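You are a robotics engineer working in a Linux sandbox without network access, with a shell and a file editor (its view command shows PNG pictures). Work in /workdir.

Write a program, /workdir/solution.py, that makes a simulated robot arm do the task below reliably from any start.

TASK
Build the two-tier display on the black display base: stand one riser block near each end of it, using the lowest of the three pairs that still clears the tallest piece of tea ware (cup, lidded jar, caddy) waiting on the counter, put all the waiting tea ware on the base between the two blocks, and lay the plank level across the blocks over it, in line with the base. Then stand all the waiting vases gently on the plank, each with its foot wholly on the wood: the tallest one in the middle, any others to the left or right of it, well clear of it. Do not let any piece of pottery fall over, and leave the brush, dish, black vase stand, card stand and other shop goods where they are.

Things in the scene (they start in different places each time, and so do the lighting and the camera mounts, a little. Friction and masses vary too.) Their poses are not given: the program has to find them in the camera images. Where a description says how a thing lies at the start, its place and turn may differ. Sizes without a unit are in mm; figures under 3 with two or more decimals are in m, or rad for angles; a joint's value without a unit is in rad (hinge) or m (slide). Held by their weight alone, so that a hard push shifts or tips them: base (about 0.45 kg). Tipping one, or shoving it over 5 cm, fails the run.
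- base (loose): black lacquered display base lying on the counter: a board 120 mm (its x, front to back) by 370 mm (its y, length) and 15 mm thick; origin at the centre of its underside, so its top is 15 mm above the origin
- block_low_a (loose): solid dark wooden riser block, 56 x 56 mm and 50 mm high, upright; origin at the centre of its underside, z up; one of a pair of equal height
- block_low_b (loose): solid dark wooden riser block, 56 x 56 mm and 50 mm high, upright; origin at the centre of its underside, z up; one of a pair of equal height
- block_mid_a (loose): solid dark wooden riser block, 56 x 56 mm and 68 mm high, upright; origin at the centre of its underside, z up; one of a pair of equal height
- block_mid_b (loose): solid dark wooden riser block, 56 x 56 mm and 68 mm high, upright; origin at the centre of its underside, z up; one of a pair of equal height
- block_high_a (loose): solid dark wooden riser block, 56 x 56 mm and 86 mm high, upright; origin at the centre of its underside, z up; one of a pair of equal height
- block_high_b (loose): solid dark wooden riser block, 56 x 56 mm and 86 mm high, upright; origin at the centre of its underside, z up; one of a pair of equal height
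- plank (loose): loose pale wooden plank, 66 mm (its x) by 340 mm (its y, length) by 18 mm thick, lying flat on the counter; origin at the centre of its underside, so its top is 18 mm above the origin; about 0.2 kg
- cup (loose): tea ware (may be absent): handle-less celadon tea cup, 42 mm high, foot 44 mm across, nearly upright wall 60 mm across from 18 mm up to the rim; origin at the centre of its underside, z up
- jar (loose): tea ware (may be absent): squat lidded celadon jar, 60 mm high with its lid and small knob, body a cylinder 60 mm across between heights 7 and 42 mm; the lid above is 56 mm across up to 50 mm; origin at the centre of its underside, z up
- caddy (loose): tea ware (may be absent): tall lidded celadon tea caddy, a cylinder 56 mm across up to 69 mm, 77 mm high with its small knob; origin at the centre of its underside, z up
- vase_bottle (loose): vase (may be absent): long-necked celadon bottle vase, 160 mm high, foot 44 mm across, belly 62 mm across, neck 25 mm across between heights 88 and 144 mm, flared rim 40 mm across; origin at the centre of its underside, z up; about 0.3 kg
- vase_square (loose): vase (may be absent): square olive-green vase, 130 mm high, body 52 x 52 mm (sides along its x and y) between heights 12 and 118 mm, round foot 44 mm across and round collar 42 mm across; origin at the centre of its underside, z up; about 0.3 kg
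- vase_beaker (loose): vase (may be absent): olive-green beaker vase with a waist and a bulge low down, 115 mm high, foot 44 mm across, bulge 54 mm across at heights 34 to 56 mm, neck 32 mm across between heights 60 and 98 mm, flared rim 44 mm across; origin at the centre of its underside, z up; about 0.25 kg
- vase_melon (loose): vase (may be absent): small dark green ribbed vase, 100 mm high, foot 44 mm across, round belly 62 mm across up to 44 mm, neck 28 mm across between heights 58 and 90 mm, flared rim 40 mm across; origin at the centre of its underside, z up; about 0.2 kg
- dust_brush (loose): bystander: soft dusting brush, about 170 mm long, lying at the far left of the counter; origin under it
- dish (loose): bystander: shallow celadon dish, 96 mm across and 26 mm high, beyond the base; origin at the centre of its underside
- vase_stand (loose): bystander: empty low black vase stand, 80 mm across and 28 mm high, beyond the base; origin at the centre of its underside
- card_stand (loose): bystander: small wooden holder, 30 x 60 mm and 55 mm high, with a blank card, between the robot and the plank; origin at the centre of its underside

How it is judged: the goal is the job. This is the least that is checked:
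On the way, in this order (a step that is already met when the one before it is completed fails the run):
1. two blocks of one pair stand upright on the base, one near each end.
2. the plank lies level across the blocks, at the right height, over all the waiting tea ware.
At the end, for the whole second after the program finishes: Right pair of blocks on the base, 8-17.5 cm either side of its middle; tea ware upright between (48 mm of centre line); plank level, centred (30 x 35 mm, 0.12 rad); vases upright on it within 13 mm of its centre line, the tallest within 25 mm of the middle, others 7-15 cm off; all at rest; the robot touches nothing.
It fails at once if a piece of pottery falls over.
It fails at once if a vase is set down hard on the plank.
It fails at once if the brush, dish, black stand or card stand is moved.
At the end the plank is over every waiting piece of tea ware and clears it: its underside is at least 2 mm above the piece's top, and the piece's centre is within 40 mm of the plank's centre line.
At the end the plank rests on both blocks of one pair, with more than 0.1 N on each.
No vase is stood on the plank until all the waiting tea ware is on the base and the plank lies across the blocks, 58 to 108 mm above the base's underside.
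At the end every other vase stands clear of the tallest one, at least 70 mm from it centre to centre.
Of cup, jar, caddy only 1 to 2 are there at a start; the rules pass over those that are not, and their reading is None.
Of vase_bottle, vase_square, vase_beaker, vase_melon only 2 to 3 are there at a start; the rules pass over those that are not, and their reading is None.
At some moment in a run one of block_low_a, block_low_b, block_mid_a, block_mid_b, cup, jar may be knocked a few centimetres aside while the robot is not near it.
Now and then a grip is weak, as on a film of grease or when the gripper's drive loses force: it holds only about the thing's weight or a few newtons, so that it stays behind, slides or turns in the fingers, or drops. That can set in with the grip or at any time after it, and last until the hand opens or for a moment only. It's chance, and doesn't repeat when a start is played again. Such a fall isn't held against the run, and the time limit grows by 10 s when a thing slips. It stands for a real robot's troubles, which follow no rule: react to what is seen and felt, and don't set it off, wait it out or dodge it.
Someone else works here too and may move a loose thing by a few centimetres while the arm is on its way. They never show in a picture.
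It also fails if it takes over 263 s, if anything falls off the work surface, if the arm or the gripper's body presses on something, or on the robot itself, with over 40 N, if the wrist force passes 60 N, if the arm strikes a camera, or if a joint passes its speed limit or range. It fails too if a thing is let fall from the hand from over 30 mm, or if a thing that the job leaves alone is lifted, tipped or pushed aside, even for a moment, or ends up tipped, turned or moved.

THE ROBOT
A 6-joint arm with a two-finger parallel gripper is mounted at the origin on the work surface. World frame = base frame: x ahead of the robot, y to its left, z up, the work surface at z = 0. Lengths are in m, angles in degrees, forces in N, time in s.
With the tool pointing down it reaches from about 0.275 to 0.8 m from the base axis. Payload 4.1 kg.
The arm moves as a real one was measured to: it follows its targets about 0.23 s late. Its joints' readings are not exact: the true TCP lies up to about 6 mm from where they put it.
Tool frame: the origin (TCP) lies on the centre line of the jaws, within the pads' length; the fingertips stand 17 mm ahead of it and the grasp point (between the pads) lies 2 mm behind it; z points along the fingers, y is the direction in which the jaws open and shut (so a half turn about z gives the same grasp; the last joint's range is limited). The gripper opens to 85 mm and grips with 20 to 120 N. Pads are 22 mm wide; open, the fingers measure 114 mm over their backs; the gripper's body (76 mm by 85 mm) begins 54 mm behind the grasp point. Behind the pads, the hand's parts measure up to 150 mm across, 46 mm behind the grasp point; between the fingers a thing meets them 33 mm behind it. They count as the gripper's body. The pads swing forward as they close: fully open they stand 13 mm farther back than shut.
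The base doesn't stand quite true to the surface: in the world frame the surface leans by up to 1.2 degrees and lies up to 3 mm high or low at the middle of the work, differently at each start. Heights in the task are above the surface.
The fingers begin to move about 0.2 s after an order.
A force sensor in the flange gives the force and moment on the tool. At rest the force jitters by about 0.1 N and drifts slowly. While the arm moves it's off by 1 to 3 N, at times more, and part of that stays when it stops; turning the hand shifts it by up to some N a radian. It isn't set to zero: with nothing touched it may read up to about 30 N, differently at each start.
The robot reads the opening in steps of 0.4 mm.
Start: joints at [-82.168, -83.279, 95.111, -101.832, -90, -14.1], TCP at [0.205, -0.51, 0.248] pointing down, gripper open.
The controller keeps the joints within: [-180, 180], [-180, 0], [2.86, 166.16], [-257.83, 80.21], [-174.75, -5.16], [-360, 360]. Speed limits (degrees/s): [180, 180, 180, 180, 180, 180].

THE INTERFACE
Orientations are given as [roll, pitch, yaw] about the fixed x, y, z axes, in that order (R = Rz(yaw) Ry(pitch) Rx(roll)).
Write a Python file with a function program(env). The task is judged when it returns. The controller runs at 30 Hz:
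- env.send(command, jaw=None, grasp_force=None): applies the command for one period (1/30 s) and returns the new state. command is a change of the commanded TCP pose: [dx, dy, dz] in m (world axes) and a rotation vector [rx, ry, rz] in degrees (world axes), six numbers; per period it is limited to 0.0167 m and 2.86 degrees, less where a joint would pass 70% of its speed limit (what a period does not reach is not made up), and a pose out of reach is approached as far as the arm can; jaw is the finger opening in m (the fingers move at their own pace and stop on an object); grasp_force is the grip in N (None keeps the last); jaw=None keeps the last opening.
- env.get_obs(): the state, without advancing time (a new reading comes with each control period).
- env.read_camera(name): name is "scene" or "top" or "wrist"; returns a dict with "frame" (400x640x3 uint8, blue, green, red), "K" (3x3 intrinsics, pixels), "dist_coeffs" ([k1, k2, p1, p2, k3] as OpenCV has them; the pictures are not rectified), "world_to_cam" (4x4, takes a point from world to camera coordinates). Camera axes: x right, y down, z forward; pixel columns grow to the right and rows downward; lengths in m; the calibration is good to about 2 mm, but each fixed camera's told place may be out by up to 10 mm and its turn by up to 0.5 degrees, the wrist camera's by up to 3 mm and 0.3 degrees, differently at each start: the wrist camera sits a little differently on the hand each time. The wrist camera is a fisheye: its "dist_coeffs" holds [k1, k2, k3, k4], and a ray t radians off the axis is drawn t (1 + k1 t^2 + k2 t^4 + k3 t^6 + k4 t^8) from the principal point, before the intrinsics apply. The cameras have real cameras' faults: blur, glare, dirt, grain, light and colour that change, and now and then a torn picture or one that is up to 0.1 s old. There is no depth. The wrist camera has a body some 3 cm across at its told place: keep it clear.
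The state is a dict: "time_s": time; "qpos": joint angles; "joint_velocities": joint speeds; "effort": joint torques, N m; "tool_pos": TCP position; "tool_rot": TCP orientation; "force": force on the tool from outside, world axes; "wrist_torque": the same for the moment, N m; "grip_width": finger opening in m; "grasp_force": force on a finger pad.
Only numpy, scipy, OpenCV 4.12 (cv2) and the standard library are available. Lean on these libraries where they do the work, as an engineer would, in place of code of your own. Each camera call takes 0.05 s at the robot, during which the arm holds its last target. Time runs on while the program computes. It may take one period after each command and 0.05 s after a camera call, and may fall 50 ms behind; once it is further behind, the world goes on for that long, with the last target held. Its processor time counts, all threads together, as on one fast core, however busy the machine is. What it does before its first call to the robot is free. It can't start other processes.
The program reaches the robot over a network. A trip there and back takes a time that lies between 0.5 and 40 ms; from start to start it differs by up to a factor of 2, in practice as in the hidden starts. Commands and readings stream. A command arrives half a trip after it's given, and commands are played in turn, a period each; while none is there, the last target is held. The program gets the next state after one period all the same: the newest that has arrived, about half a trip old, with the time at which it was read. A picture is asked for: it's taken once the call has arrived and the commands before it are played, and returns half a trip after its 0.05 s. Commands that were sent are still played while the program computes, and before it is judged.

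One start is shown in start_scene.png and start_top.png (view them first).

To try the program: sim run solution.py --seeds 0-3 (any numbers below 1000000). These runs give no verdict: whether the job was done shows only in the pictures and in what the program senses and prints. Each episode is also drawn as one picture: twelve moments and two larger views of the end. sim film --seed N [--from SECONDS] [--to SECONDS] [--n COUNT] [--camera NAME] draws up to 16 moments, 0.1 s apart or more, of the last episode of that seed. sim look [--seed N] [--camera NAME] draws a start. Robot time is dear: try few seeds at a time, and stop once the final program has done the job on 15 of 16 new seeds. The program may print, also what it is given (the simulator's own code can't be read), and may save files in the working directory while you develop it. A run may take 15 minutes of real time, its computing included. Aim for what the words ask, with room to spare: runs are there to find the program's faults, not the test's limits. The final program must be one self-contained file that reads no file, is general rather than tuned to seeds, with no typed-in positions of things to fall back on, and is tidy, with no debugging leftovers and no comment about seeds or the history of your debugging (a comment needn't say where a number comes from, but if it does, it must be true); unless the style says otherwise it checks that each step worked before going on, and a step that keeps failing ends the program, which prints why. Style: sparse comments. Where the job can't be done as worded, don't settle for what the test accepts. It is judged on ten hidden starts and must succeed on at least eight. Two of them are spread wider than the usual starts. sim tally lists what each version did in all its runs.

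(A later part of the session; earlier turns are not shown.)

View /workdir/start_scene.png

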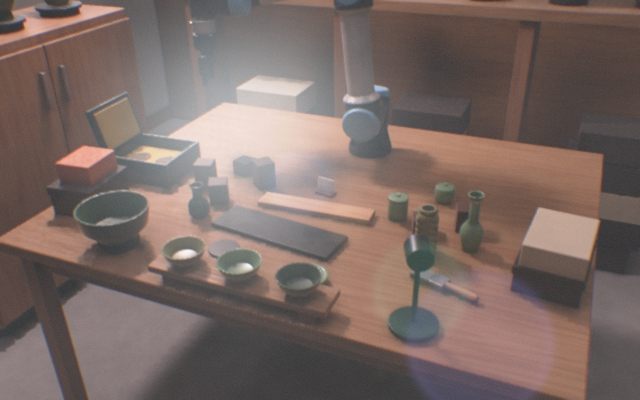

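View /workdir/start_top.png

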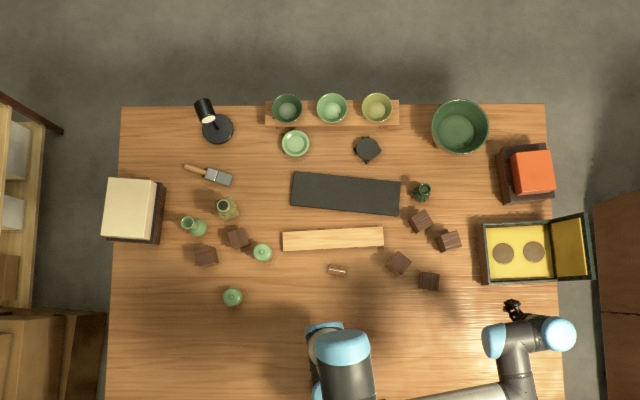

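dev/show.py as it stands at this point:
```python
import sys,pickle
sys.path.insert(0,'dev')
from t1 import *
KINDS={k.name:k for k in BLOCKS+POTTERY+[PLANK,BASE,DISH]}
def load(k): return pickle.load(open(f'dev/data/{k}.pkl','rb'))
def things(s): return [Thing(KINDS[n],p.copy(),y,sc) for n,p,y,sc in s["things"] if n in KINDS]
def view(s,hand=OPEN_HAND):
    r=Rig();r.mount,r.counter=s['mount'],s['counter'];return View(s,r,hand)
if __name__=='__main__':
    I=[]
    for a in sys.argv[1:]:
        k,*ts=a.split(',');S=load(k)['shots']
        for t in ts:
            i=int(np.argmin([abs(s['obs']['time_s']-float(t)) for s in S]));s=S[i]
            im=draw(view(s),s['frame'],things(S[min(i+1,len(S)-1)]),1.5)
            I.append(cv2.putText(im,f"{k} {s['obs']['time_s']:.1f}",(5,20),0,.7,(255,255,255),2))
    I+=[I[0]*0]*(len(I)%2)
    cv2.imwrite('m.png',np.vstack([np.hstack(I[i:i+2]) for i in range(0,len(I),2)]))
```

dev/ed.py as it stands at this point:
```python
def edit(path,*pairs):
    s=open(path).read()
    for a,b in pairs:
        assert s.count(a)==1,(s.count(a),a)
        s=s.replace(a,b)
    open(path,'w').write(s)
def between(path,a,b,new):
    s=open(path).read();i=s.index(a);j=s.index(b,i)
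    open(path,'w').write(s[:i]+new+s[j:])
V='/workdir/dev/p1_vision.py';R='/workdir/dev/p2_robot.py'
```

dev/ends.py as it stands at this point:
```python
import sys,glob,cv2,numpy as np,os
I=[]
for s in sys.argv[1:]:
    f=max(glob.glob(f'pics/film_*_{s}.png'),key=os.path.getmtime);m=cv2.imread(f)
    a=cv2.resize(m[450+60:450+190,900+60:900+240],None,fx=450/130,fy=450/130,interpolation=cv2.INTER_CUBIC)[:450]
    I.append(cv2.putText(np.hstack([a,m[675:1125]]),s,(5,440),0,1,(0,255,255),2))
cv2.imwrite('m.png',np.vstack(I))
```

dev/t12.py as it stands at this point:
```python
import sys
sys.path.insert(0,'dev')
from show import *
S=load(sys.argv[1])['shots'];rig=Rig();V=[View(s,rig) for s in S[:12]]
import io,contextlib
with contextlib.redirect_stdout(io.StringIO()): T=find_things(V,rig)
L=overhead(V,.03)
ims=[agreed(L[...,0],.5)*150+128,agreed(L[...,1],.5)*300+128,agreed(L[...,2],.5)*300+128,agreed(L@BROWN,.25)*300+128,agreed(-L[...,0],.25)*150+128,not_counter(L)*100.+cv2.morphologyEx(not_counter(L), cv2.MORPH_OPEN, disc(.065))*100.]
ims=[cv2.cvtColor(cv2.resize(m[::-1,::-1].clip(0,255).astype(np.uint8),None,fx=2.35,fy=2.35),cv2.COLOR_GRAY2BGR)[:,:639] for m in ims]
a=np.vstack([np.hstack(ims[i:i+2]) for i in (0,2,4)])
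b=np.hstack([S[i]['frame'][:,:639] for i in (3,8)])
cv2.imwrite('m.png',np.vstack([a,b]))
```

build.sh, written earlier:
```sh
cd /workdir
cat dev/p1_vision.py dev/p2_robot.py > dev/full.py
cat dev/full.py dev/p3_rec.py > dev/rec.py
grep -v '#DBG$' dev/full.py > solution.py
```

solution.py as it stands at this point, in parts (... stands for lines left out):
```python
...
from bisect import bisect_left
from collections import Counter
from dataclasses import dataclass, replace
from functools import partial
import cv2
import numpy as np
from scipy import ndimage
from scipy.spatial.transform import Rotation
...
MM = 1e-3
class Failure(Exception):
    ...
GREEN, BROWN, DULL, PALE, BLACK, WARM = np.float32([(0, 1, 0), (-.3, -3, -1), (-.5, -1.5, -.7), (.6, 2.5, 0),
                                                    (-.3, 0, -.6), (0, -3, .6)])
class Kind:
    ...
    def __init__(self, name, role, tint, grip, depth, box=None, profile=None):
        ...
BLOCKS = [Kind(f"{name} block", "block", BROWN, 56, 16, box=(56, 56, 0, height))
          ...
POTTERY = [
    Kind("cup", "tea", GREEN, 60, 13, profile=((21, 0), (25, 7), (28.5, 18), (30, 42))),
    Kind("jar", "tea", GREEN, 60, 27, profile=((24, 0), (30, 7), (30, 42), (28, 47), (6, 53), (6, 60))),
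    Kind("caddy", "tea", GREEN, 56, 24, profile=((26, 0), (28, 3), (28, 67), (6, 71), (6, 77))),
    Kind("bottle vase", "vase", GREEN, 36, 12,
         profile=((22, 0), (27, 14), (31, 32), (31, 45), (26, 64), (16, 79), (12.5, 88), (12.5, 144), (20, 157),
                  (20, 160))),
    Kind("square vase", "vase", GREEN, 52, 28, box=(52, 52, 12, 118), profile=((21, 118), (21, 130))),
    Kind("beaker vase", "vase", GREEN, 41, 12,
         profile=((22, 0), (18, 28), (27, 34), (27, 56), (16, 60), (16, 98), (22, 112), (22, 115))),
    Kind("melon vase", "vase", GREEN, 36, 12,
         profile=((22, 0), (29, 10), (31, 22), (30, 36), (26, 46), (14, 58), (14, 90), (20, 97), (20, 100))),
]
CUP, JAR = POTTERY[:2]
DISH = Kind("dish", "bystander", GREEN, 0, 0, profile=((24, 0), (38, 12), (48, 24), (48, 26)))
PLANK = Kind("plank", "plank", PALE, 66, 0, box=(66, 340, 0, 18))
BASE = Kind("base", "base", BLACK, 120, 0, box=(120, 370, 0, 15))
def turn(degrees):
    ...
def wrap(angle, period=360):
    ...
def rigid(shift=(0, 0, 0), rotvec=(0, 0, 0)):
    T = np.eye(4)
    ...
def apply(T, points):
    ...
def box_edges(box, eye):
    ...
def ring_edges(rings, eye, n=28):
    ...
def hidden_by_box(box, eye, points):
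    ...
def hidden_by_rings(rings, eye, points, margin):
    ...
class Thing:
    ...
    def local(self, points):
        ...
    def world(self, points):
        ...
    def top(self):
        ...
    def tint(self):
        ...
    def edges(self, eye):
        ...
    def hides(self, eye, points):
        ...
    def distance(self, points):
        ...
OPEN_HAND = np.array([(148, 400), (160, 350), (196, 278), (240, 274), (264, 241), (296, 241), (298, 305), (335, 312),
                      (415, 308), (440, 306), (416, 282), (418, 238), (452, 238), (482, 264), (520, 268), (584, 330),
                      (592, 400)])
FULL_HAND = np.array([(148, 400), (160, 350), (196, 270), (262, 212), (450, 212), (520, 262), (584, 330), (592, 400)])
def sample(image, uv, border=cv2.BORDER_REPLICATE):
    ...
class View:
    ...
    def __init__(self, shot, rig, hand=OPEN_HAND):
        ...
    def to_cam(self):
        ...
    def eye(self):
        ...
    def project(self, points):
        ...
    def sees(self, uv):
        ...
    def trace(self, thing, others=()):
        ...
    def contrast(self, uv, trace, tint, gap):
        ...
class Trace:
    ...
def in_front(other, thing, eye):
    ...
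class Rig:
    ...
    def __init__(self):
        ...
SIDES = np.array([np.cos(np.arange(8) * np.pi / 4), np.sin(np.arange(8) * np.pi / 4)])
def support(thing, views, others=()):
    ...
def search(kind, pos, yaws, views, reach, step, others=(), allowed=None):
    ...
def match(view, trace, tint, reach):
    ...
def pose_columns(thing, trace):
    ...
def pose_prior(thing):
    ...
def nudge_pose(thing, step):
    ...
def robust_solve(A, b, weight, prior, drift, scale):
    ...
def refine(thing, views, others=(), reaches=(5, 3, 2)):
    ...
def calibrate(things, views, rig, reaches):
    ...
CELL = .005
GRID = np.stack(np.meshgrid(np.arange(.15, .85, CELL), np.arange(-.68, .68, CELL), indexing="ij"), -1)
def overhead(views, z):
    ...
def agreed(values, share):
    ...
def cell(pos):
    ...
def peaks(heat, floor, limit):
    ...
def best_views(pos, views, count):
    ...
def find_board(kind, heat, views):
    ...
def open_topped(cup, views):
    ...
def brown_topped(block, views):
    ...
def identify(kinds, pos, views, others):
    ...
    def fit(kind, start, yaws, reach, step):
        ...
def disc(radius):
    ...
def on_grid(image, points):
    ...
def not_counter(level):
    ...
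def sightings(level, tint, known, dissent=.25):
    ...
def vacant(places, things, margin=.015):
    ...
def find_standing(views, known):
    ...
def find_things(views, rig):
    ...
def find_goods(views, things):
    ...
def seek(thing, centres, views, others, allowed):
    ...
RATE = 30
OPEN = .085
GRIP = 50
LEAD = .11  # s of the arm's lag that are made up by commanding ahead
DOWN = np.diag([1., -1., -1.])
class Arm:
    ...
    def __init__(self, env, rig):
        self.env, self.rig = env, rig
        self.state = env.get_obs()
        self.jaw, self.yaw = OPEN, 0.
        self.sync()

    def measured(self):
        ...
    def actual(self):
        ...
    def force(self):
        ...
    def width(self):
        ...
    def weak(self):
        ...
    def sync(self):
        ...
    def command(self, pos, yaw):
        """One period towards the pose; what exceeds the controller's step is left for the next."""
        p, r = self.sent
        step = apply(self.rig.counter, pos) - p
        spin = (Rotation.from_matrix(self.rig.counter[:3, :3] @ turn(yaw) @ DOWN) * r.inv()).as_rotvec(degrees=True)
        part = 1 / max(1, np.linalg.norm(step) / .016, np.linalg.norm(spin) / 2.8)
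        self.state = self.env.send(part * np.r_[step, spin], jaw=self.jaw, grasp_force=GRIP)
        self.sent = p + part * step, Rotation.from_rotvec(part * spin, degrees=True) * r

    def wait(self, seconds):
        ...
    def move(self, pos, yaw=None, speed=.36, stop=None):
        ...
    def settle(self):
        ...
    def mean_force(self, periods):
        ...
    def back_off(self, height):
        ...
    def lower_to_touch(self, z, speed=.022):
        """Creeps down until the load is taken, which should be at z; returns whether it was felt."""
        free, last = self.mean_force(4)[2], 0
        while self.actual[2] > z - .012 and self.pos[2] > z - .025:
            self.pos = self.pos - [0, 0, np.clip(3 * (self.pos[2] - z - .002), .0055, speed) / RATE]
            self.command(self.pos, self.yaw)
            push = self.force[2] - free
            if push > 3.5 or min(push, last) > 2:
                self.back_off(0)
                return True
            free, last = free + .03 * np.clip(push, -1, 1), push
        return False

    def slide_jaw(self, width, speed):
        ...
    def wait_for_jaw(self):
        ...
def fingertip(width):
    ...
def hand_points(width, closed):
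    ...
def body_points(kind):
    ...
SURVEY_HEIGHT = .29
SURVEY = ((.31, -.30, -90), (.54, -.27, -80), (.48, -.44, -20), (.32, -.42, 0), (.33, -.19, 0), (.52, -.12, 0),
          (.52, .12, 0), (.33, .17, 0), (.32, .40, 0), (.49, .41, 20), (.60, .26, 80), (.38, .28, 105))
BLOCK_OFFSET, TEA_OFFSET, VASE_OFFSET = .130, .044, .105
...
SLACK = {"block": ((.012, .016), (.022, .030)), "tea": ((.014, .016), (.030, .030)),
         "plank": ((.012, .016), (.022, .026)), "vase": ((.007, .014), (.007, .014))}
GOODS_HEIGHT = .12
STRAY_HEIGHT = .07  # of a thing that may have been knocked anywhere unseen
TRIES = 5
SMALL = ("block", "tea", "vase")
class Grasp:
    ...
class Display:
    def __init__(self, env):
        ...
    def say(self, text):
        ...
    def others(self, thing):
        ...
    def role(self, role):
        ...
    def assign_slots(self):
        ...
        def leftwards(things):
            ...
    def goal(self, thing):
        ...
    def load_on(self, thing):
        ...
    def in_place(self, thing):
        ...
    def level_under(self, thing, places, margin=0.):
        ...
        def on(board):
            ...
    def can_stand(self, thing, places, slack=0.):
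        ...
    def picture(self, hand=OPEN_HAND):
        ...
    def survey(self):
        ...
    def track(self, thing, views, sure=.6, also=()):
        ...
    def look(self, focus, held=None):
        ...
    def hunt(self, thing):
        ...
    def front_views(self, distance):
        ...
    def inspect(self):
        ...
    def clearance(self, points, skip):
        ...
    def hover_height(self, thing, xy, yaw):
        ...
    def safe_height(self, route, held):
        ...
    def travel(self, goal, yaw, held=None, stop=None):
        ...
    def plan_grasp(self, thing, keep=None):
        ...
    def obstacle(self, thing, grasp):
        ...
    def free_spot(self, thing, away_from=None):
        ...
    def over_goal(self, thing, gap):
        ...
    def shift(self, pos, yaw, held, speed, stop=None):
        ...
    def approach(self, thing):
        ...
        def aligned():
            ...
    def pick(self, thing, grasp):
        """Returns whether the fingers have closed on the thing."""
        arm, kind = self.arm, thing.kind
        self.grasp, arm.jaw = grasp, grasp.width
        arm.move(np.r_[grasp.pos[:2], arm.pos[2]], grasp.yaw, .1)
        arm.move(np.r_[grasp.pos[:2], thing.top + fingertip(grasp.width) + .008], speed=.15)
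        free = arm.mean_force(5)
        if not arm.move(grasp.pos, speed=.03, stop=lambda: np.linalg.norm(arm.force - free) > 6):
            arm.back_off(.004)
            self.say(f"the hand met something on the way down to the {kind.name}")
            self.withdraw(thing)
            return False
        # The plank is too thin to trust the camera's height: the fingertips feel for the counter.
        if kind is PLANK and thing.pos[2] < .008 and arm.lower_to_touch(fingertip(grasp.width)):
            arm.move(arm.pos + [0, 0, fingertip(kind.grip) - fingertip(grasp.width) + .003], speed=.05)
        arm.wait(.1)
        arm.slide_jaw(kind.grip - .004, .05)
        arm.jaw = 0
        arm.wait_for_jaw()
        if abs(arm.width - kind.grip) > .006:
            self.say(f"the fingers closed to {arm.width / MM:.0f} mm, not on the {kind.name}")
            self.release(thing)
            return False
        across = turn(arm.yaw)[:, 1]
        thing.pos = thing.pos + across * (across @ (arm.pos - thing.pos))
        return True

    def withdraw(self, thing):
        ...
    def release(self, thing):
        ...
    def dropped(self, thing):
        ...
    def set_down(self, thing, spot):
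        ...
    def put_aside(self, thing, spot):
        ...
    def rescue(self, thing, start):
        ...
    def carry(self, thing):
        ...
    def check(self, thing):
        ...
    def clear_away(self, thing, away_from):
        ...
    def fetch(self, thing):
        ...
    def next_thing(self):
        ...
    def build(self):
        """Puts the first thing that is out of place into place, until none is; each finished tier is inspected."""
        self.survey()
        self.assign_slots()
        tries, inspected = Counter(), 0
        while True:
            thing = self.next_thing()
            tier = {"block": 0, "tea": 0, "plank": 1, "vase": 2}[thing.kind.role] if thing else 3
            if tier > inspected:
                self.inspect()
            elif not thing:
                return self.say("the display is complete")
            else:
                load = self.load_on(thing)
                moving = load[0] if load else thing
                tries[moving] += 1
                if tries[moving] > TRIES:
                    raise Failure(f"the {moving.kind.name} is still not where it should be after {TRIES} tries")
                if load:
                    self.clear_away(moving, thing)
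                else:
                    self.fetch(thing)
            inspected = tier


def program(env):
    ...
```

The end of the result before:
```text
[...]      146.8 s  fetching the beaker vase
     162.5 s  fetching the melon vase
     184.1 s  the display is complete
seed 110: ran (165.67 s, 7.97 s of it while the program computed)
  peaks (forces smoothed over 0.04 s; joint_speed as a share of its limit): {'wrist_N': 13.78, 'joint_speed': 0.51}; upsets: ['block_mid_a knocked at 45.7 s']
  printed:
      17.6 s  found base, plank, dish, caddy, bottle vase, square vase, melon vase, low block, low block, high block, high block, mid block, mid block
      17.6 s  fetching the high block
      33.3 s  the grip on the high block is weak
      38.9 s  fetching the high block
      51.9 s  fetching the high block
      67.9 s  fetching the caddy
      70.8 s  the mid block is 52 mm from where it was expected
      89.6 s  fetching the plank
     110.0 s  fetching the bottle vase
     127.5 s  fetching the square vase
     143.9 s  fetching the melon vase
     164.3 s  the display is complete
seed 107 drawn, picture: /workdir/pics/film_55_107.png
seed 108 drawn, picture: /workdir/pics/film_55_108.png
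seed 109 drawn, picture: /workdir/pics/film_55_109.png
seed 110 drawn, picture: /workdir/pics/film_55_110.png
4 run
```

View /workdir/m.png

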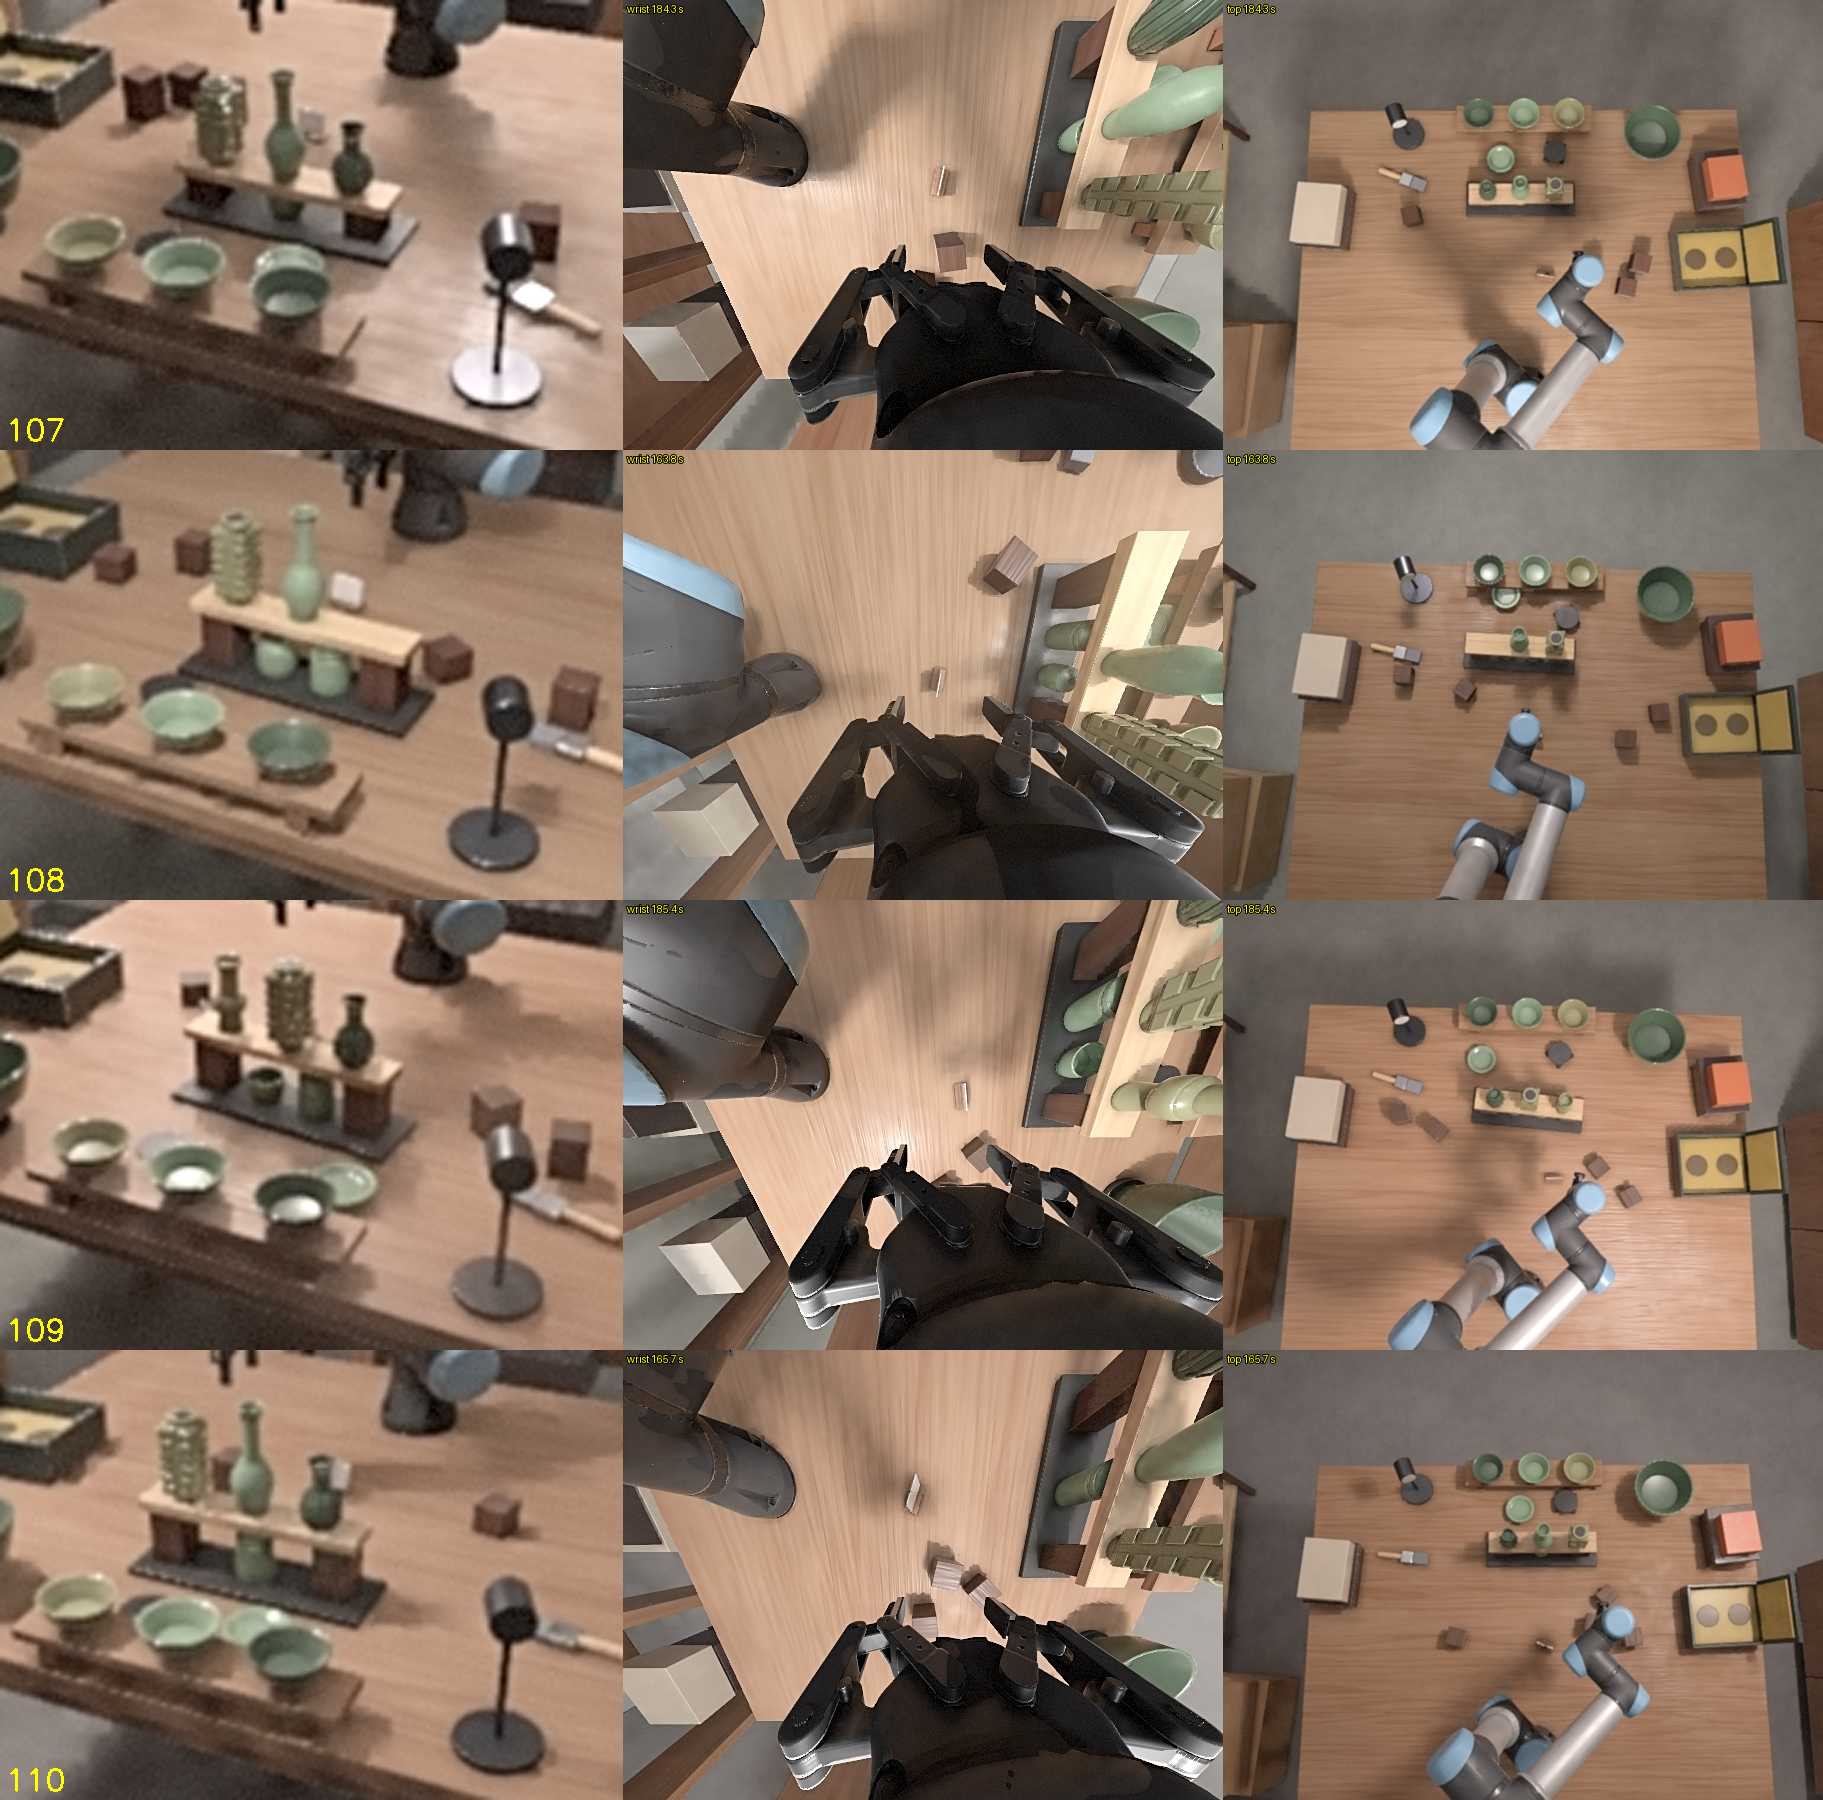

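```bash
cd /workdir && sim tally | tail -3; sim film --seed 108 --from 99 --to 114 --n 16 --camera scene
```

```text
version 10, solution.py: 4 runs, on seeds 100-103; peak wrist force 25 N, highest fall 0 mm, largest shift of a thing to be left alone 0 mm
version 11, dev/rec.py: 1 runs, on seeds 102; peak wrist force 22 N, highest fall 0 mm, largest shift of a thing to be left alone 0 mm
version 12, solution.py as it stands: 8 runs, on seeds 102,104-110; peak wrist force 36 N, highest fall 4 mm, largest shift of a thing to be left alone 0 mm
picture: /workdir/pics/part_1_108.png
```

View /workdir/pics/part_1_108.png

```bash
cd /workdir && cat > dev/t18.py <<'E'
import sys
sys.path.insert(0,'dev')
from show import *
for k in sys.argv[1:]:
    S=load(k)['states'];F=np.array([s['force'] for s in S]);t=np.array([s['time_s'] for s in S]);F-=np.median(F,0)
    n=np.linalg.norm(F,axis=1);i=n.argmax();print(k,round(t[i],1),F[i].round(1),np.round(S[i]['tool_pos'],3),S[i]['grip_width'],round(S[i]['grasp_force']),n[i-6:i+8].round(0))
E
python3 dev/t18.py g102 f21 f22 f23 f24 f25 f26 f12 f19
```

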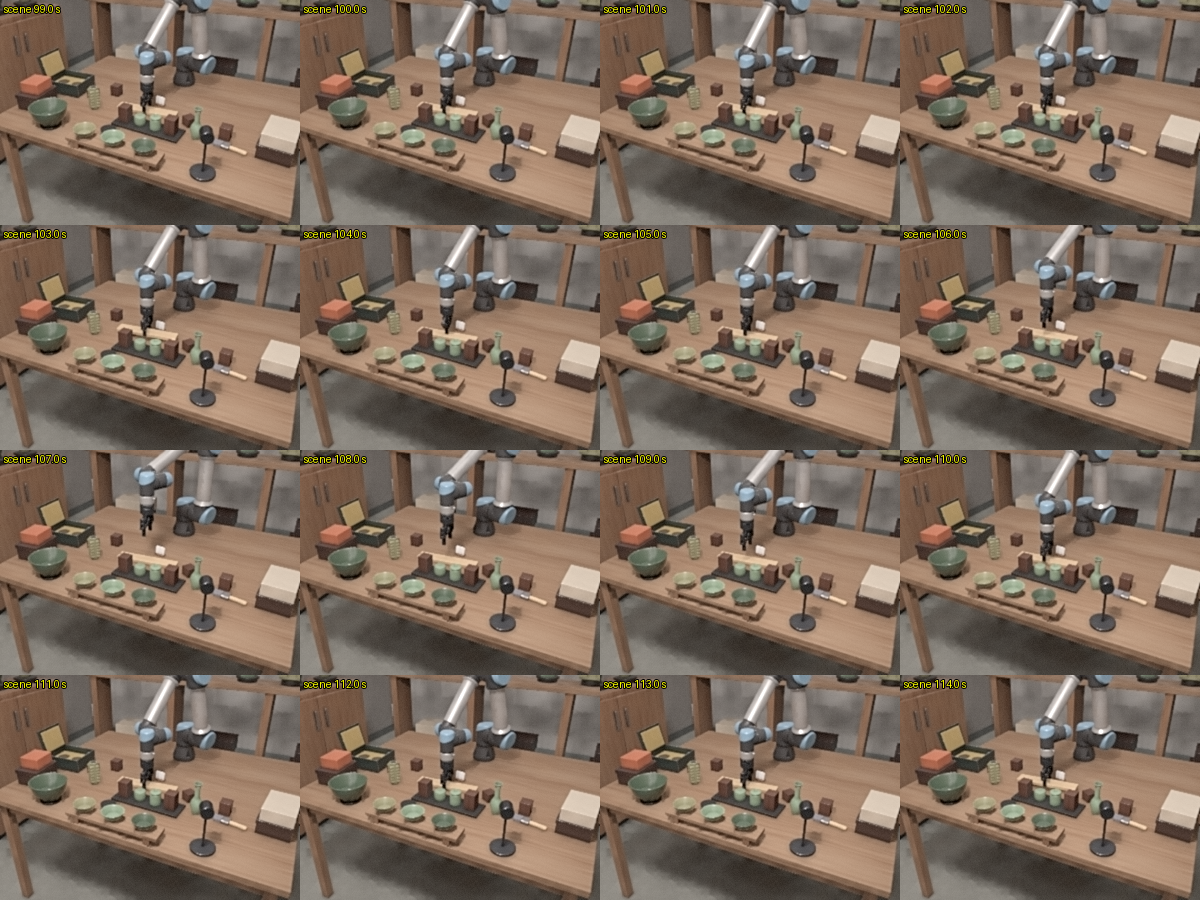

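```text
g102 147.7 [-10.1   1.9  22.7] [0.474 0.014 0.007] 0.080185 11 [ 1.  1.  1.  3. 14. 20. 25. 23. 20. 17. 14. 13. 11. 10.]
f21 102.3 [-8.6  1.6 17.4] [0.474 0.014 0.012] 0.080185 8 [ 1.  0.  1.  2.  8. 14. 19. 18. 15. 13. 11. 10.  8.  8.]
f22 98.2 [-9.5  2.7 21.8] [ 0.451 -0.008  0.009] 0.080185 11 [ 0.  1.  0.  1. 11. 19. 24. 23. 19. 16. 14. 12. 10.  9.]
f23 2.5 [18.6 -0.6 -0.2] [ 0.524 -0.274  0.291] 0.084925 0 [17. 17. 17. 16. 18. 18. 19. 18. 18. 18. 17. 17. 17. 17.]
f24 97.2 [-8.2  1.9 18.9] [ 0.484 -0.032  0.009] 0.080185 9 [ 0.  0.  0.  0.  8. 16. 21. 19. 16. 14. 12. 10.  8.  8.]
f25 83.7 [-9.1  2.5 18.3] [ 0.48  -0.012  0.011] 0.080185 9 [ 1.  1.  1.  3.  8. 15. 21. 19. 16. 14. 12. 10.  9.  8.]
f26 124.9 [-8.4  1.7 20.2] [0.492 0.028 0.008] 0.080185 10 [ 0.  0.  0.  2. 12. 17. 22. 20. 17. 14. 12. 10.  9.  8.]
f12 121.1 [-7.7  1.7 15. ] [ 0.464 -0.019  0.01 ] 0.080185 7 [ 1.  1.  2.  8. 13. 17. 17. 15. 13. 11.  9.  8.  7.  7.]
f19 53.2 [-4.8  1.5 21.4] [ 0.404 -0.111  0.073] 0.0553 63 [ 1.  1.  1.  2.  9. 18. 22. 19. 17. 14. 12. 10.  8.  7.]
```

```bash
cd /workdir && for f in dev/log_[defg].txt; do grep -A14 "fetching the plank" $f | grep -m20 "touch at" ; done | awk '{printf "%s/%s ", $3,$6}'; echo; echo weak; grep -h -A3 "is weak" dev/log_[cdefg].txt | grep -E "weak|touch at|not felt|out of" | sed 's/  */ /g' | paste -sd' ' | sed 's/ [0-9.]* s the grip/\n/g'
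```

```text
-1.6/5.9 0.9/5.3 -0.3/7.8 -0.5/8.0 -1.6/11.3 -0.2/4.4 -2.3/13.9 0.1/4.0 -0.7/4.7 0.7/3.9 -2.8/11.3 -0.2/5.6 -1.9/6.8 1.5/4.3 -3.6/6.3 -0.5/4.9 -1.1/8.2 0.4/3.6 -1.4/5.2 1.2/5.0 -1.9/6.6 1.5/4.7 -1.1/8.5 0.3/3.8 0.3/6.8 0.6/3.9 0.3/9.4 0.6/3.7 -1.6/3.7 0.3/3.2 -1.6/4.4 1.5/4.5 -1.0/7.5 -1.0/7.6 0.2/3.6 0.5/7.2 0.8/4.1 -1.5/10.7 0.9/12.4 0.3/4.8 
weak

 on the plank is weak  touch at 4.4 mm, push 9.0 
 on the cup is weak  touch at 7.0 mm, push 8.8 
 on the caddy is weak  88.5 s the caddy was not felt to touch down 
 on the cup is weak  touch at 3.5 mm, push 3.7 
 on the square vase is weak  touch at 21.0 mm, push 3.9 
 on the mid block is weak  51.8 s the mid block was not felt to touch down 
 on the caddy is weak  touch at 3.2 mm, push 4.1 
 on the beaker vase is weak  touch at 7.0 mm, push 8.8 
 on the high block is weak  touch at 0.2 mm, push 4.8 
 on the high block is weak  touch at 0.3 mm, push 4.0 
 on the high block is weak  34.4 s the high block was not felt to touch down 
 on the high block is weak  60.2 s the high block was not felt to touch down 
 on the high block is weak  touch at 5.0 mm, push 10.2 
 on the beaker vase is weak  touch at 3.3 mm, push 3.8 
 on the bottle vase is weak  touch at 3.6 mm, push 3.1 
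 on the plank is weak  touch at 0.3 mm, push 3.2 
 on the plank is weak  touch at 3.2 mm, push 7.6 
 on the caddy is weak  touch at 4.7 mm, push 2.0 
 on the caddy is weak  touch at 4.1 mm, push 6.1
```

```bash
cd /workdir/dev && python3 - <<'E'
from ed import *
edit(R,
('''        self.jaw, self.yaw = OPEN, 0.
''','''        self.jaw, self.yaw = OPEN, 0.
        self.firm = False  # the grip has not weakened since the fingers closed
'''),
('''        self.sent = p + part * step, Rotation.from_rotvec(part * spin, degrees=True) * r
''','''        self.sent = p + part * step, Rotation.from_rotvec(part * spin, degrees=True) * r
        self.firm = self.firm and not self.weak()
'''),
('''            self.pos = self.pos - [0, 0, np.clip(3 * (self.pos[2] - z - .002), .0055, speed) / RATE]
''','''            # What has slid in the fingers touches down early.
            fastest = speed if self.firm else .011
            self.pos = self.pos - [0, 0, np.clip(3 * (self.pos[2] - z - .002), .0055, fastest) / RATE]
'''),
('''        across = turn(arm.yaw)[:, 1]
''','''        arm.firm, across = True, turn(arm.yaw)[:, 1]
'''))
E
cd ..; sh dev/build.sh; sim run solution.py --seeds 200-203 | tee dev/final4.txt | cut -c1-260; python3 dev/ends.py 200 201 202 203
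```

View /workdir/m.png

```text
seed 200: ran (147.09 s, 7.47 s of it while the program computed)
  peaks (forces smoothed over 0.04 s; joint_speed as a share of its limit): {'wrist_N': 18.53, 'joint_speed': 0.51}
  printed:
      17.6 s  found base, plank, dish, jar, bottle vase, square vase, mid block, mid block, high block, low block, low block, high block
      17.6 s  fetching the mid block
      40.1 s  fetching the mid block
      57.8 s  fetching the jar
      78.5 s  fetching the plank
      98.3 s  fetching the bottle vase
     115.8 s  fetching the square vase
     122.7 s  the grip on the square vase is weak
     125.6 s  the square vase was not felt to touch down
     127.9 s  fetching the square vase
     145.7 s  the display is complete
seed 201: ran (135.58 s, 6.6 s of it while the program computed)
  peaks (forces smoothed over 0.04 s; joint_speed as a share of its limit): {'wrist_N': 24.41, 'joint_speed': 0.51}; upsets: ['block_mid_a knocked at 10.1 s']
  printed:
      17.6 s  found base, plank, dish, cup, beaker vase, square vase, low block, high block, high block, mid block, mid block, low block
      17.6 s  fetching the low block
      26.7 s  the mid block is 34 mm from where it was expected
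      41.2 s  fetching the low block
      50.4 s  the grip on the low block is weak
      57.5 s  fetching the cup
      77.9 s  fetching the plank
      97.5 s  fetching the square vase
     115.2 s  fetching the beaker vase
     134.2 s  the display is complete
seed 202: ran (146.05 s, 7.77 s of it while the program computed)
  peaks (forces smoothed over 0.04 s; joint_speed as a share of its limit): {'wrist_N': 14.72, 'joint_speed': 0.5}; upsets: ['block_low_a knocked at 31.5 s']
  printed:
      17.6 s  found base, plank, dish, jar, beaker vase, bottle vase, high block, high block, low block, low block, mid block, mid block
      17.6 s  fetching the mid block
      42.3 s  fetching the mid block
      44.8 s  the low block is 60 mm from where it was expected
      58.1 s  fetching the jar
      78.1 s  fetching the plank
      85.8 s  the grip on the plank is weak
      90.2 s  fetching the plank
     108.9 s  fetching the bottle vase
     125.4 s  fetching the beaker vase
     134.2 s  the grip on the beaker vase is weak
     144.7 s  the display is complete
seed 203: ran (177.45 s, 14.18 s of it while the program computed)
  peaks (forces smoothed over 0.04 s; joint_speed as a share of its limit): {'wrist_N': 17.61, 'joint_speed': 0.51}; upsets: ['block_mid_b knocked at 13.7 s', 'block_low_a was moved 23 mm at 50.4 s']
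  printed:
      17.6 s  found base, plank, dish, caddy, bottle vase, square vase, melon vase, jar, high block, high block, low block, low block, mid block, mid block
      42.1 s  found base, plank, dish, caddy, bottle vase, square vase, melon vase, high block, high block, mid block, low block, mid block, low block
      42.1 s  fetching the high block
      64.7 s  fetching the high block
      66.8 s  the low block is 22 mm from where it was expected
      81.3 s  fetching the caddy
     101.1 s  fetching the plank
     120.8 s  fetching the bottle vase
     137.2 s  fetching the square vase
     154.9 s  fetching the melon vase
     176.1 s  the display is complete
seed 200 drawn, picture: /workdir/pics/film_59_200.png
seed 201 drawn, picture: /workdir/pics/film_59_201.png
seed 202 drawn, picture: /workdir/pics/film_59_202.png
seed 203 drawn, picture: /workdir/pics/film_59_203.png
4 run
```

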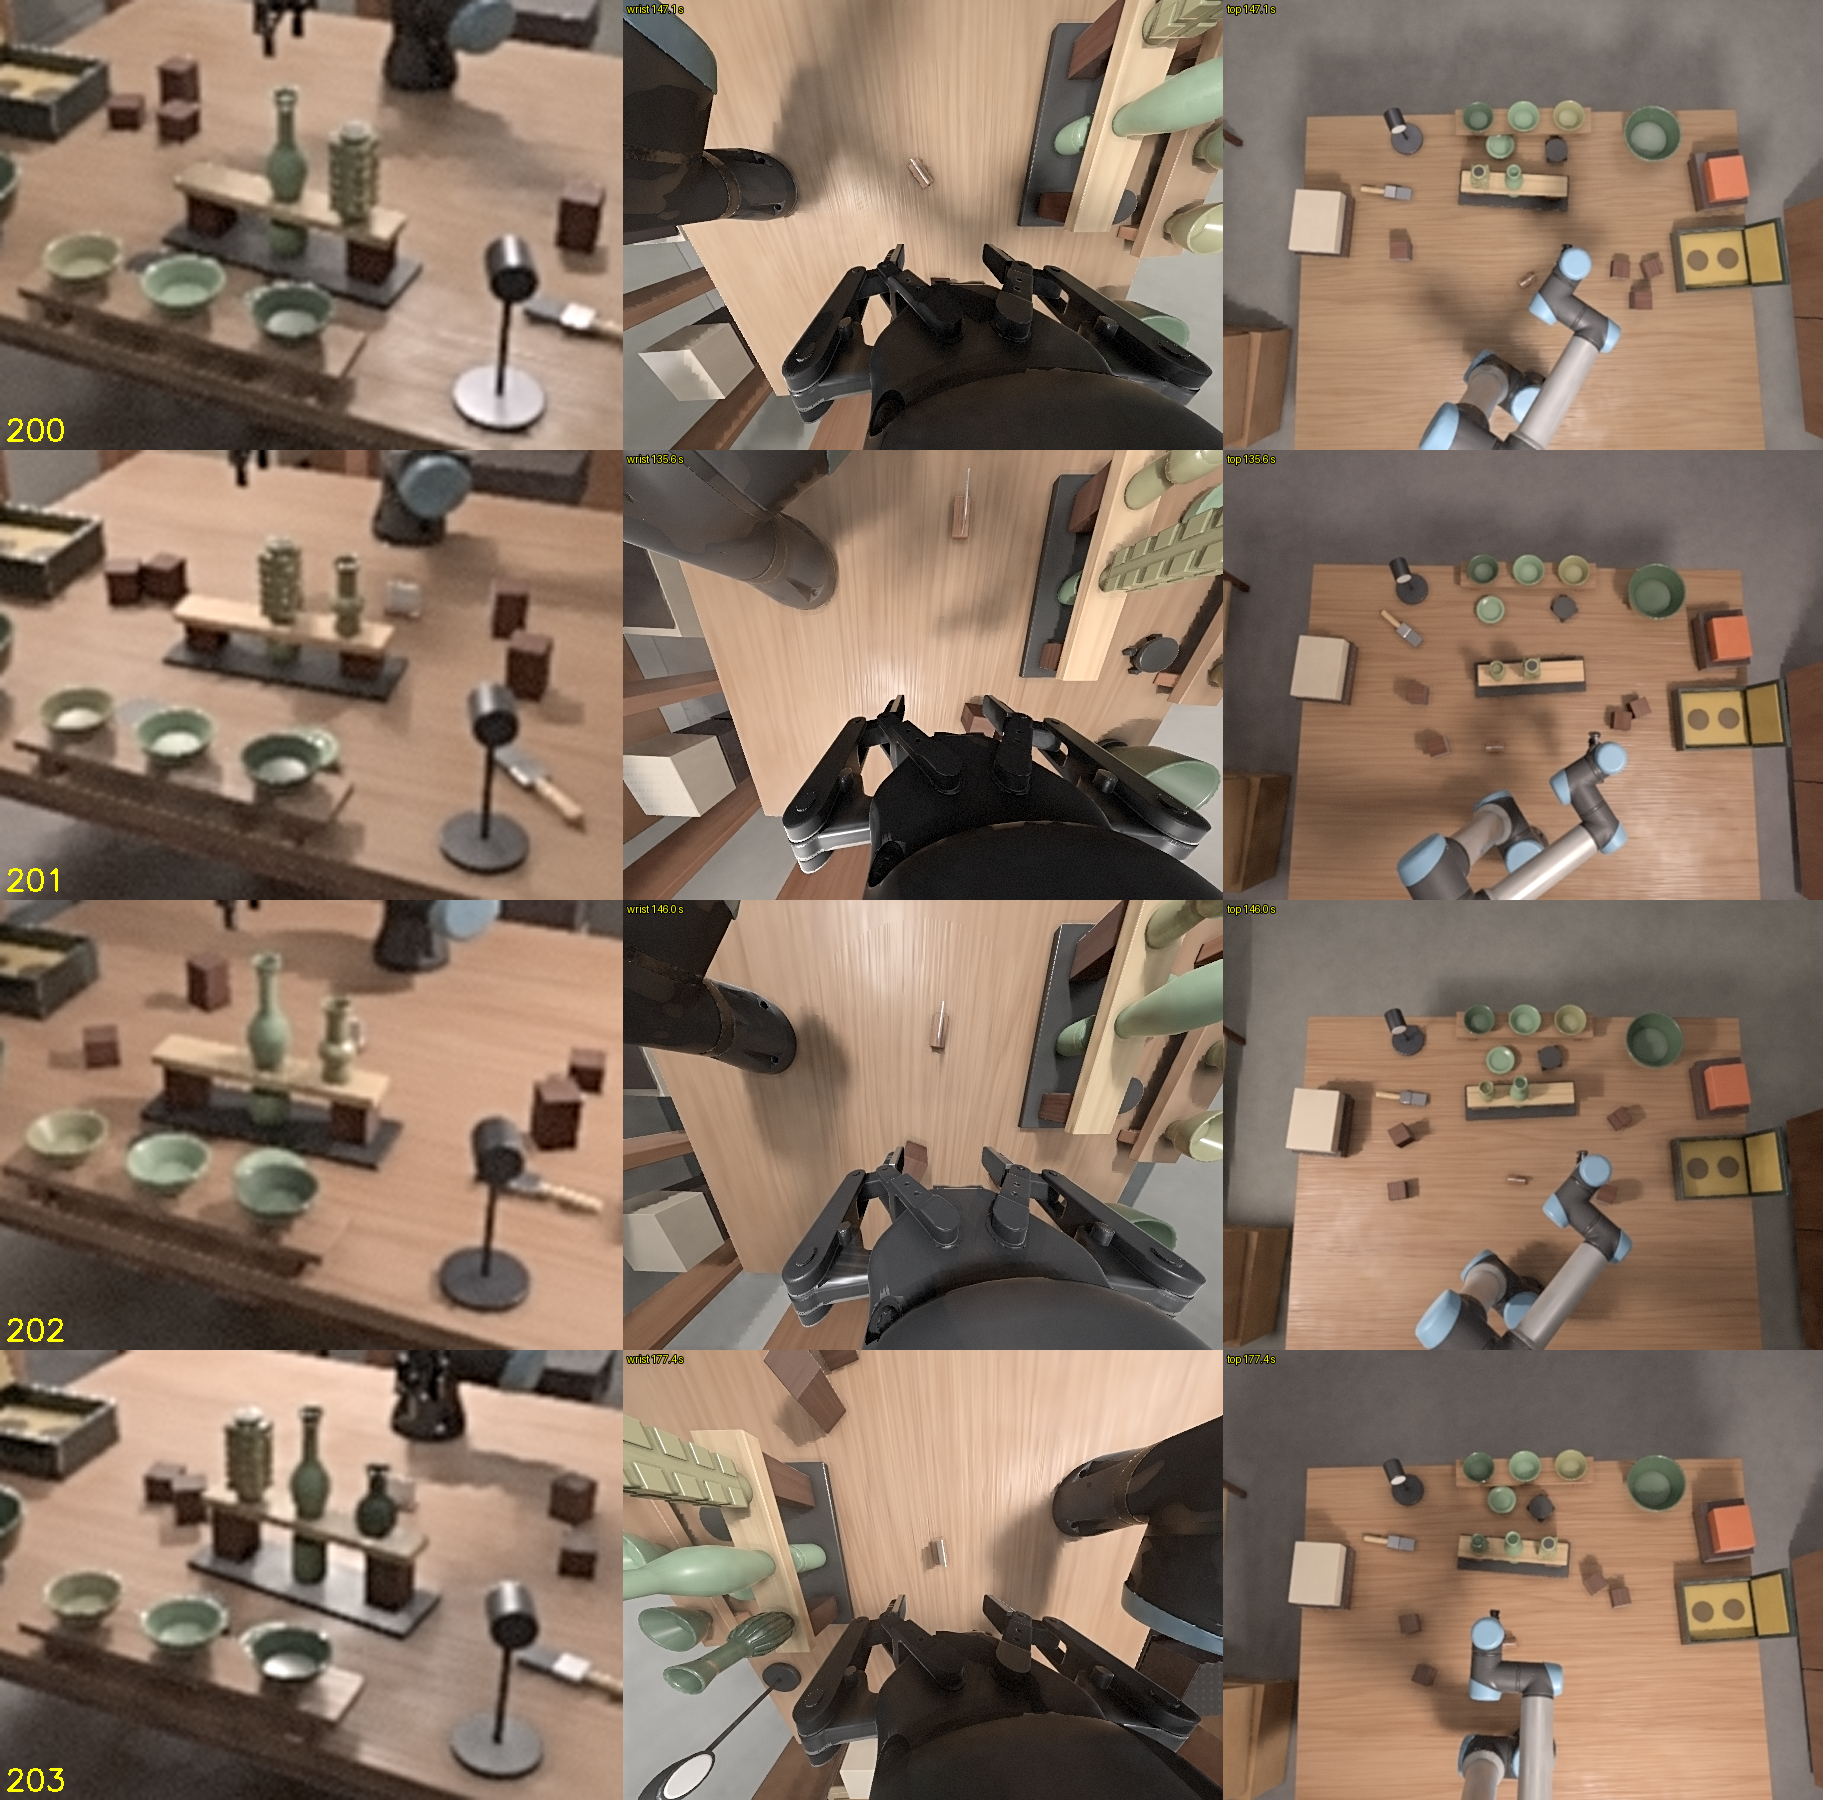

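```bash
cd /workdir && sed 's/^        self.assign_slots()/        return/' dev/rec.py > dev/sv.py && sim run dev/sv.py --seeds 203 > dev/log_h.txt; k=$(awk '/^    saved/{print $2}' dev/log_h.txt); mv dev/data/r$k.pkl dev/data/h203.pkl; grep -vE "fits low|block" dev/log_h.txt | cut -c1-400; python3 dev/t12.py h203
```

View /workdir/m.png

```text
seed 203: ran (50.18 s, 14.25 s of it while the program computed)
  printed:
          fits bottle 0.60,-0.34 0.55 | caddy 0.45,0.28 0.59 | dish 0.82,0.08 0.71 | melon  0.58,0.43 0.45 | square 0.61,0.30 0.51 | jar 0.36,-0.70 0.21
          fits caddy 0.45,0.28 0.69 | caddy 0.45,0.28 0.67 | jar 0.48,-0.69 0.29 | bottle 0.60,-0.34 0.65 | square 0.61,0.30 0.59 | square 0.61,0.30 0.59 | jar 0.36,-0.70 0.21 | square 0.61,0.30 0.59 | square 0.61,0.30 0.59 | bottle 0.60,-0.34 0.66
           base [0.626 0.041 0.   ] -6.1 0.47
           plank [0.477 0.025 0.   ] -4.2 0.6
           dish [0.818 0.078 0.   ] 0.0 0.72
           caddy [0.452 0.275 0.   ] -0.0 0.59
           bottle vase [ 0.602 -0.343  0.   ] 0.0 0.6
           square vase [0.609 0.3   0.   ] 38.5 0.53
           melon vase [0.583 0.428 0.   ] -0.0 0.46
           jar [ 0.481 -0.691  0.   ] 0.0 0.3
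           [-2.8  1.9  1.6] [ 0.16  0.31 -0.24]
           [ 0.  -0.  -6.5] [-0.6  -0.84  0.  ]
          fits bottle 0.60,-0.34 0.55 | caddy 0.45,0.28 0.58 | dish 0.82,0.08 0.71 | melon  0.58,0.43 0.44 | square 0.61,0.30 0.51 | jar 0.36,-0.70 0.21
          fits bottle 0.60,-0.34 0.65 | caddy 0.45,0.28 0.69 | caddy 0.45,0.28 0.67 | square 0.61,0.30 0.58 | jar 0.36,-0.70 0.21 | square 0.61,0.30 0.53
           base [0.626 0.041 0.   ] -6.2 0.48
           plank [0.477 0.025 0.   ] -4.2 0.6
           dish [0.818 0.077 0.   ] -0.0 0.71
           caddy [0.453 0.275 0.   ] 0.0 0.59
           bottle vase [ 0.603 -0.343  0.   ] -0.0 0.59
           square vase [0.609 0.3   0.   ] 38.6 0.53
           melon vase [0.583 0.428 0.   ] -0.0 0.45
           [-2.9  2.3  1.8] [ 0.23  0.34 -0.24]
           [ 0.  -0.  -7.4] [-0.56 -0.96  0.  ]
    saved 0
seed 203 drawn, picture: /workdir/pics/film_60_203.png
1 run
```

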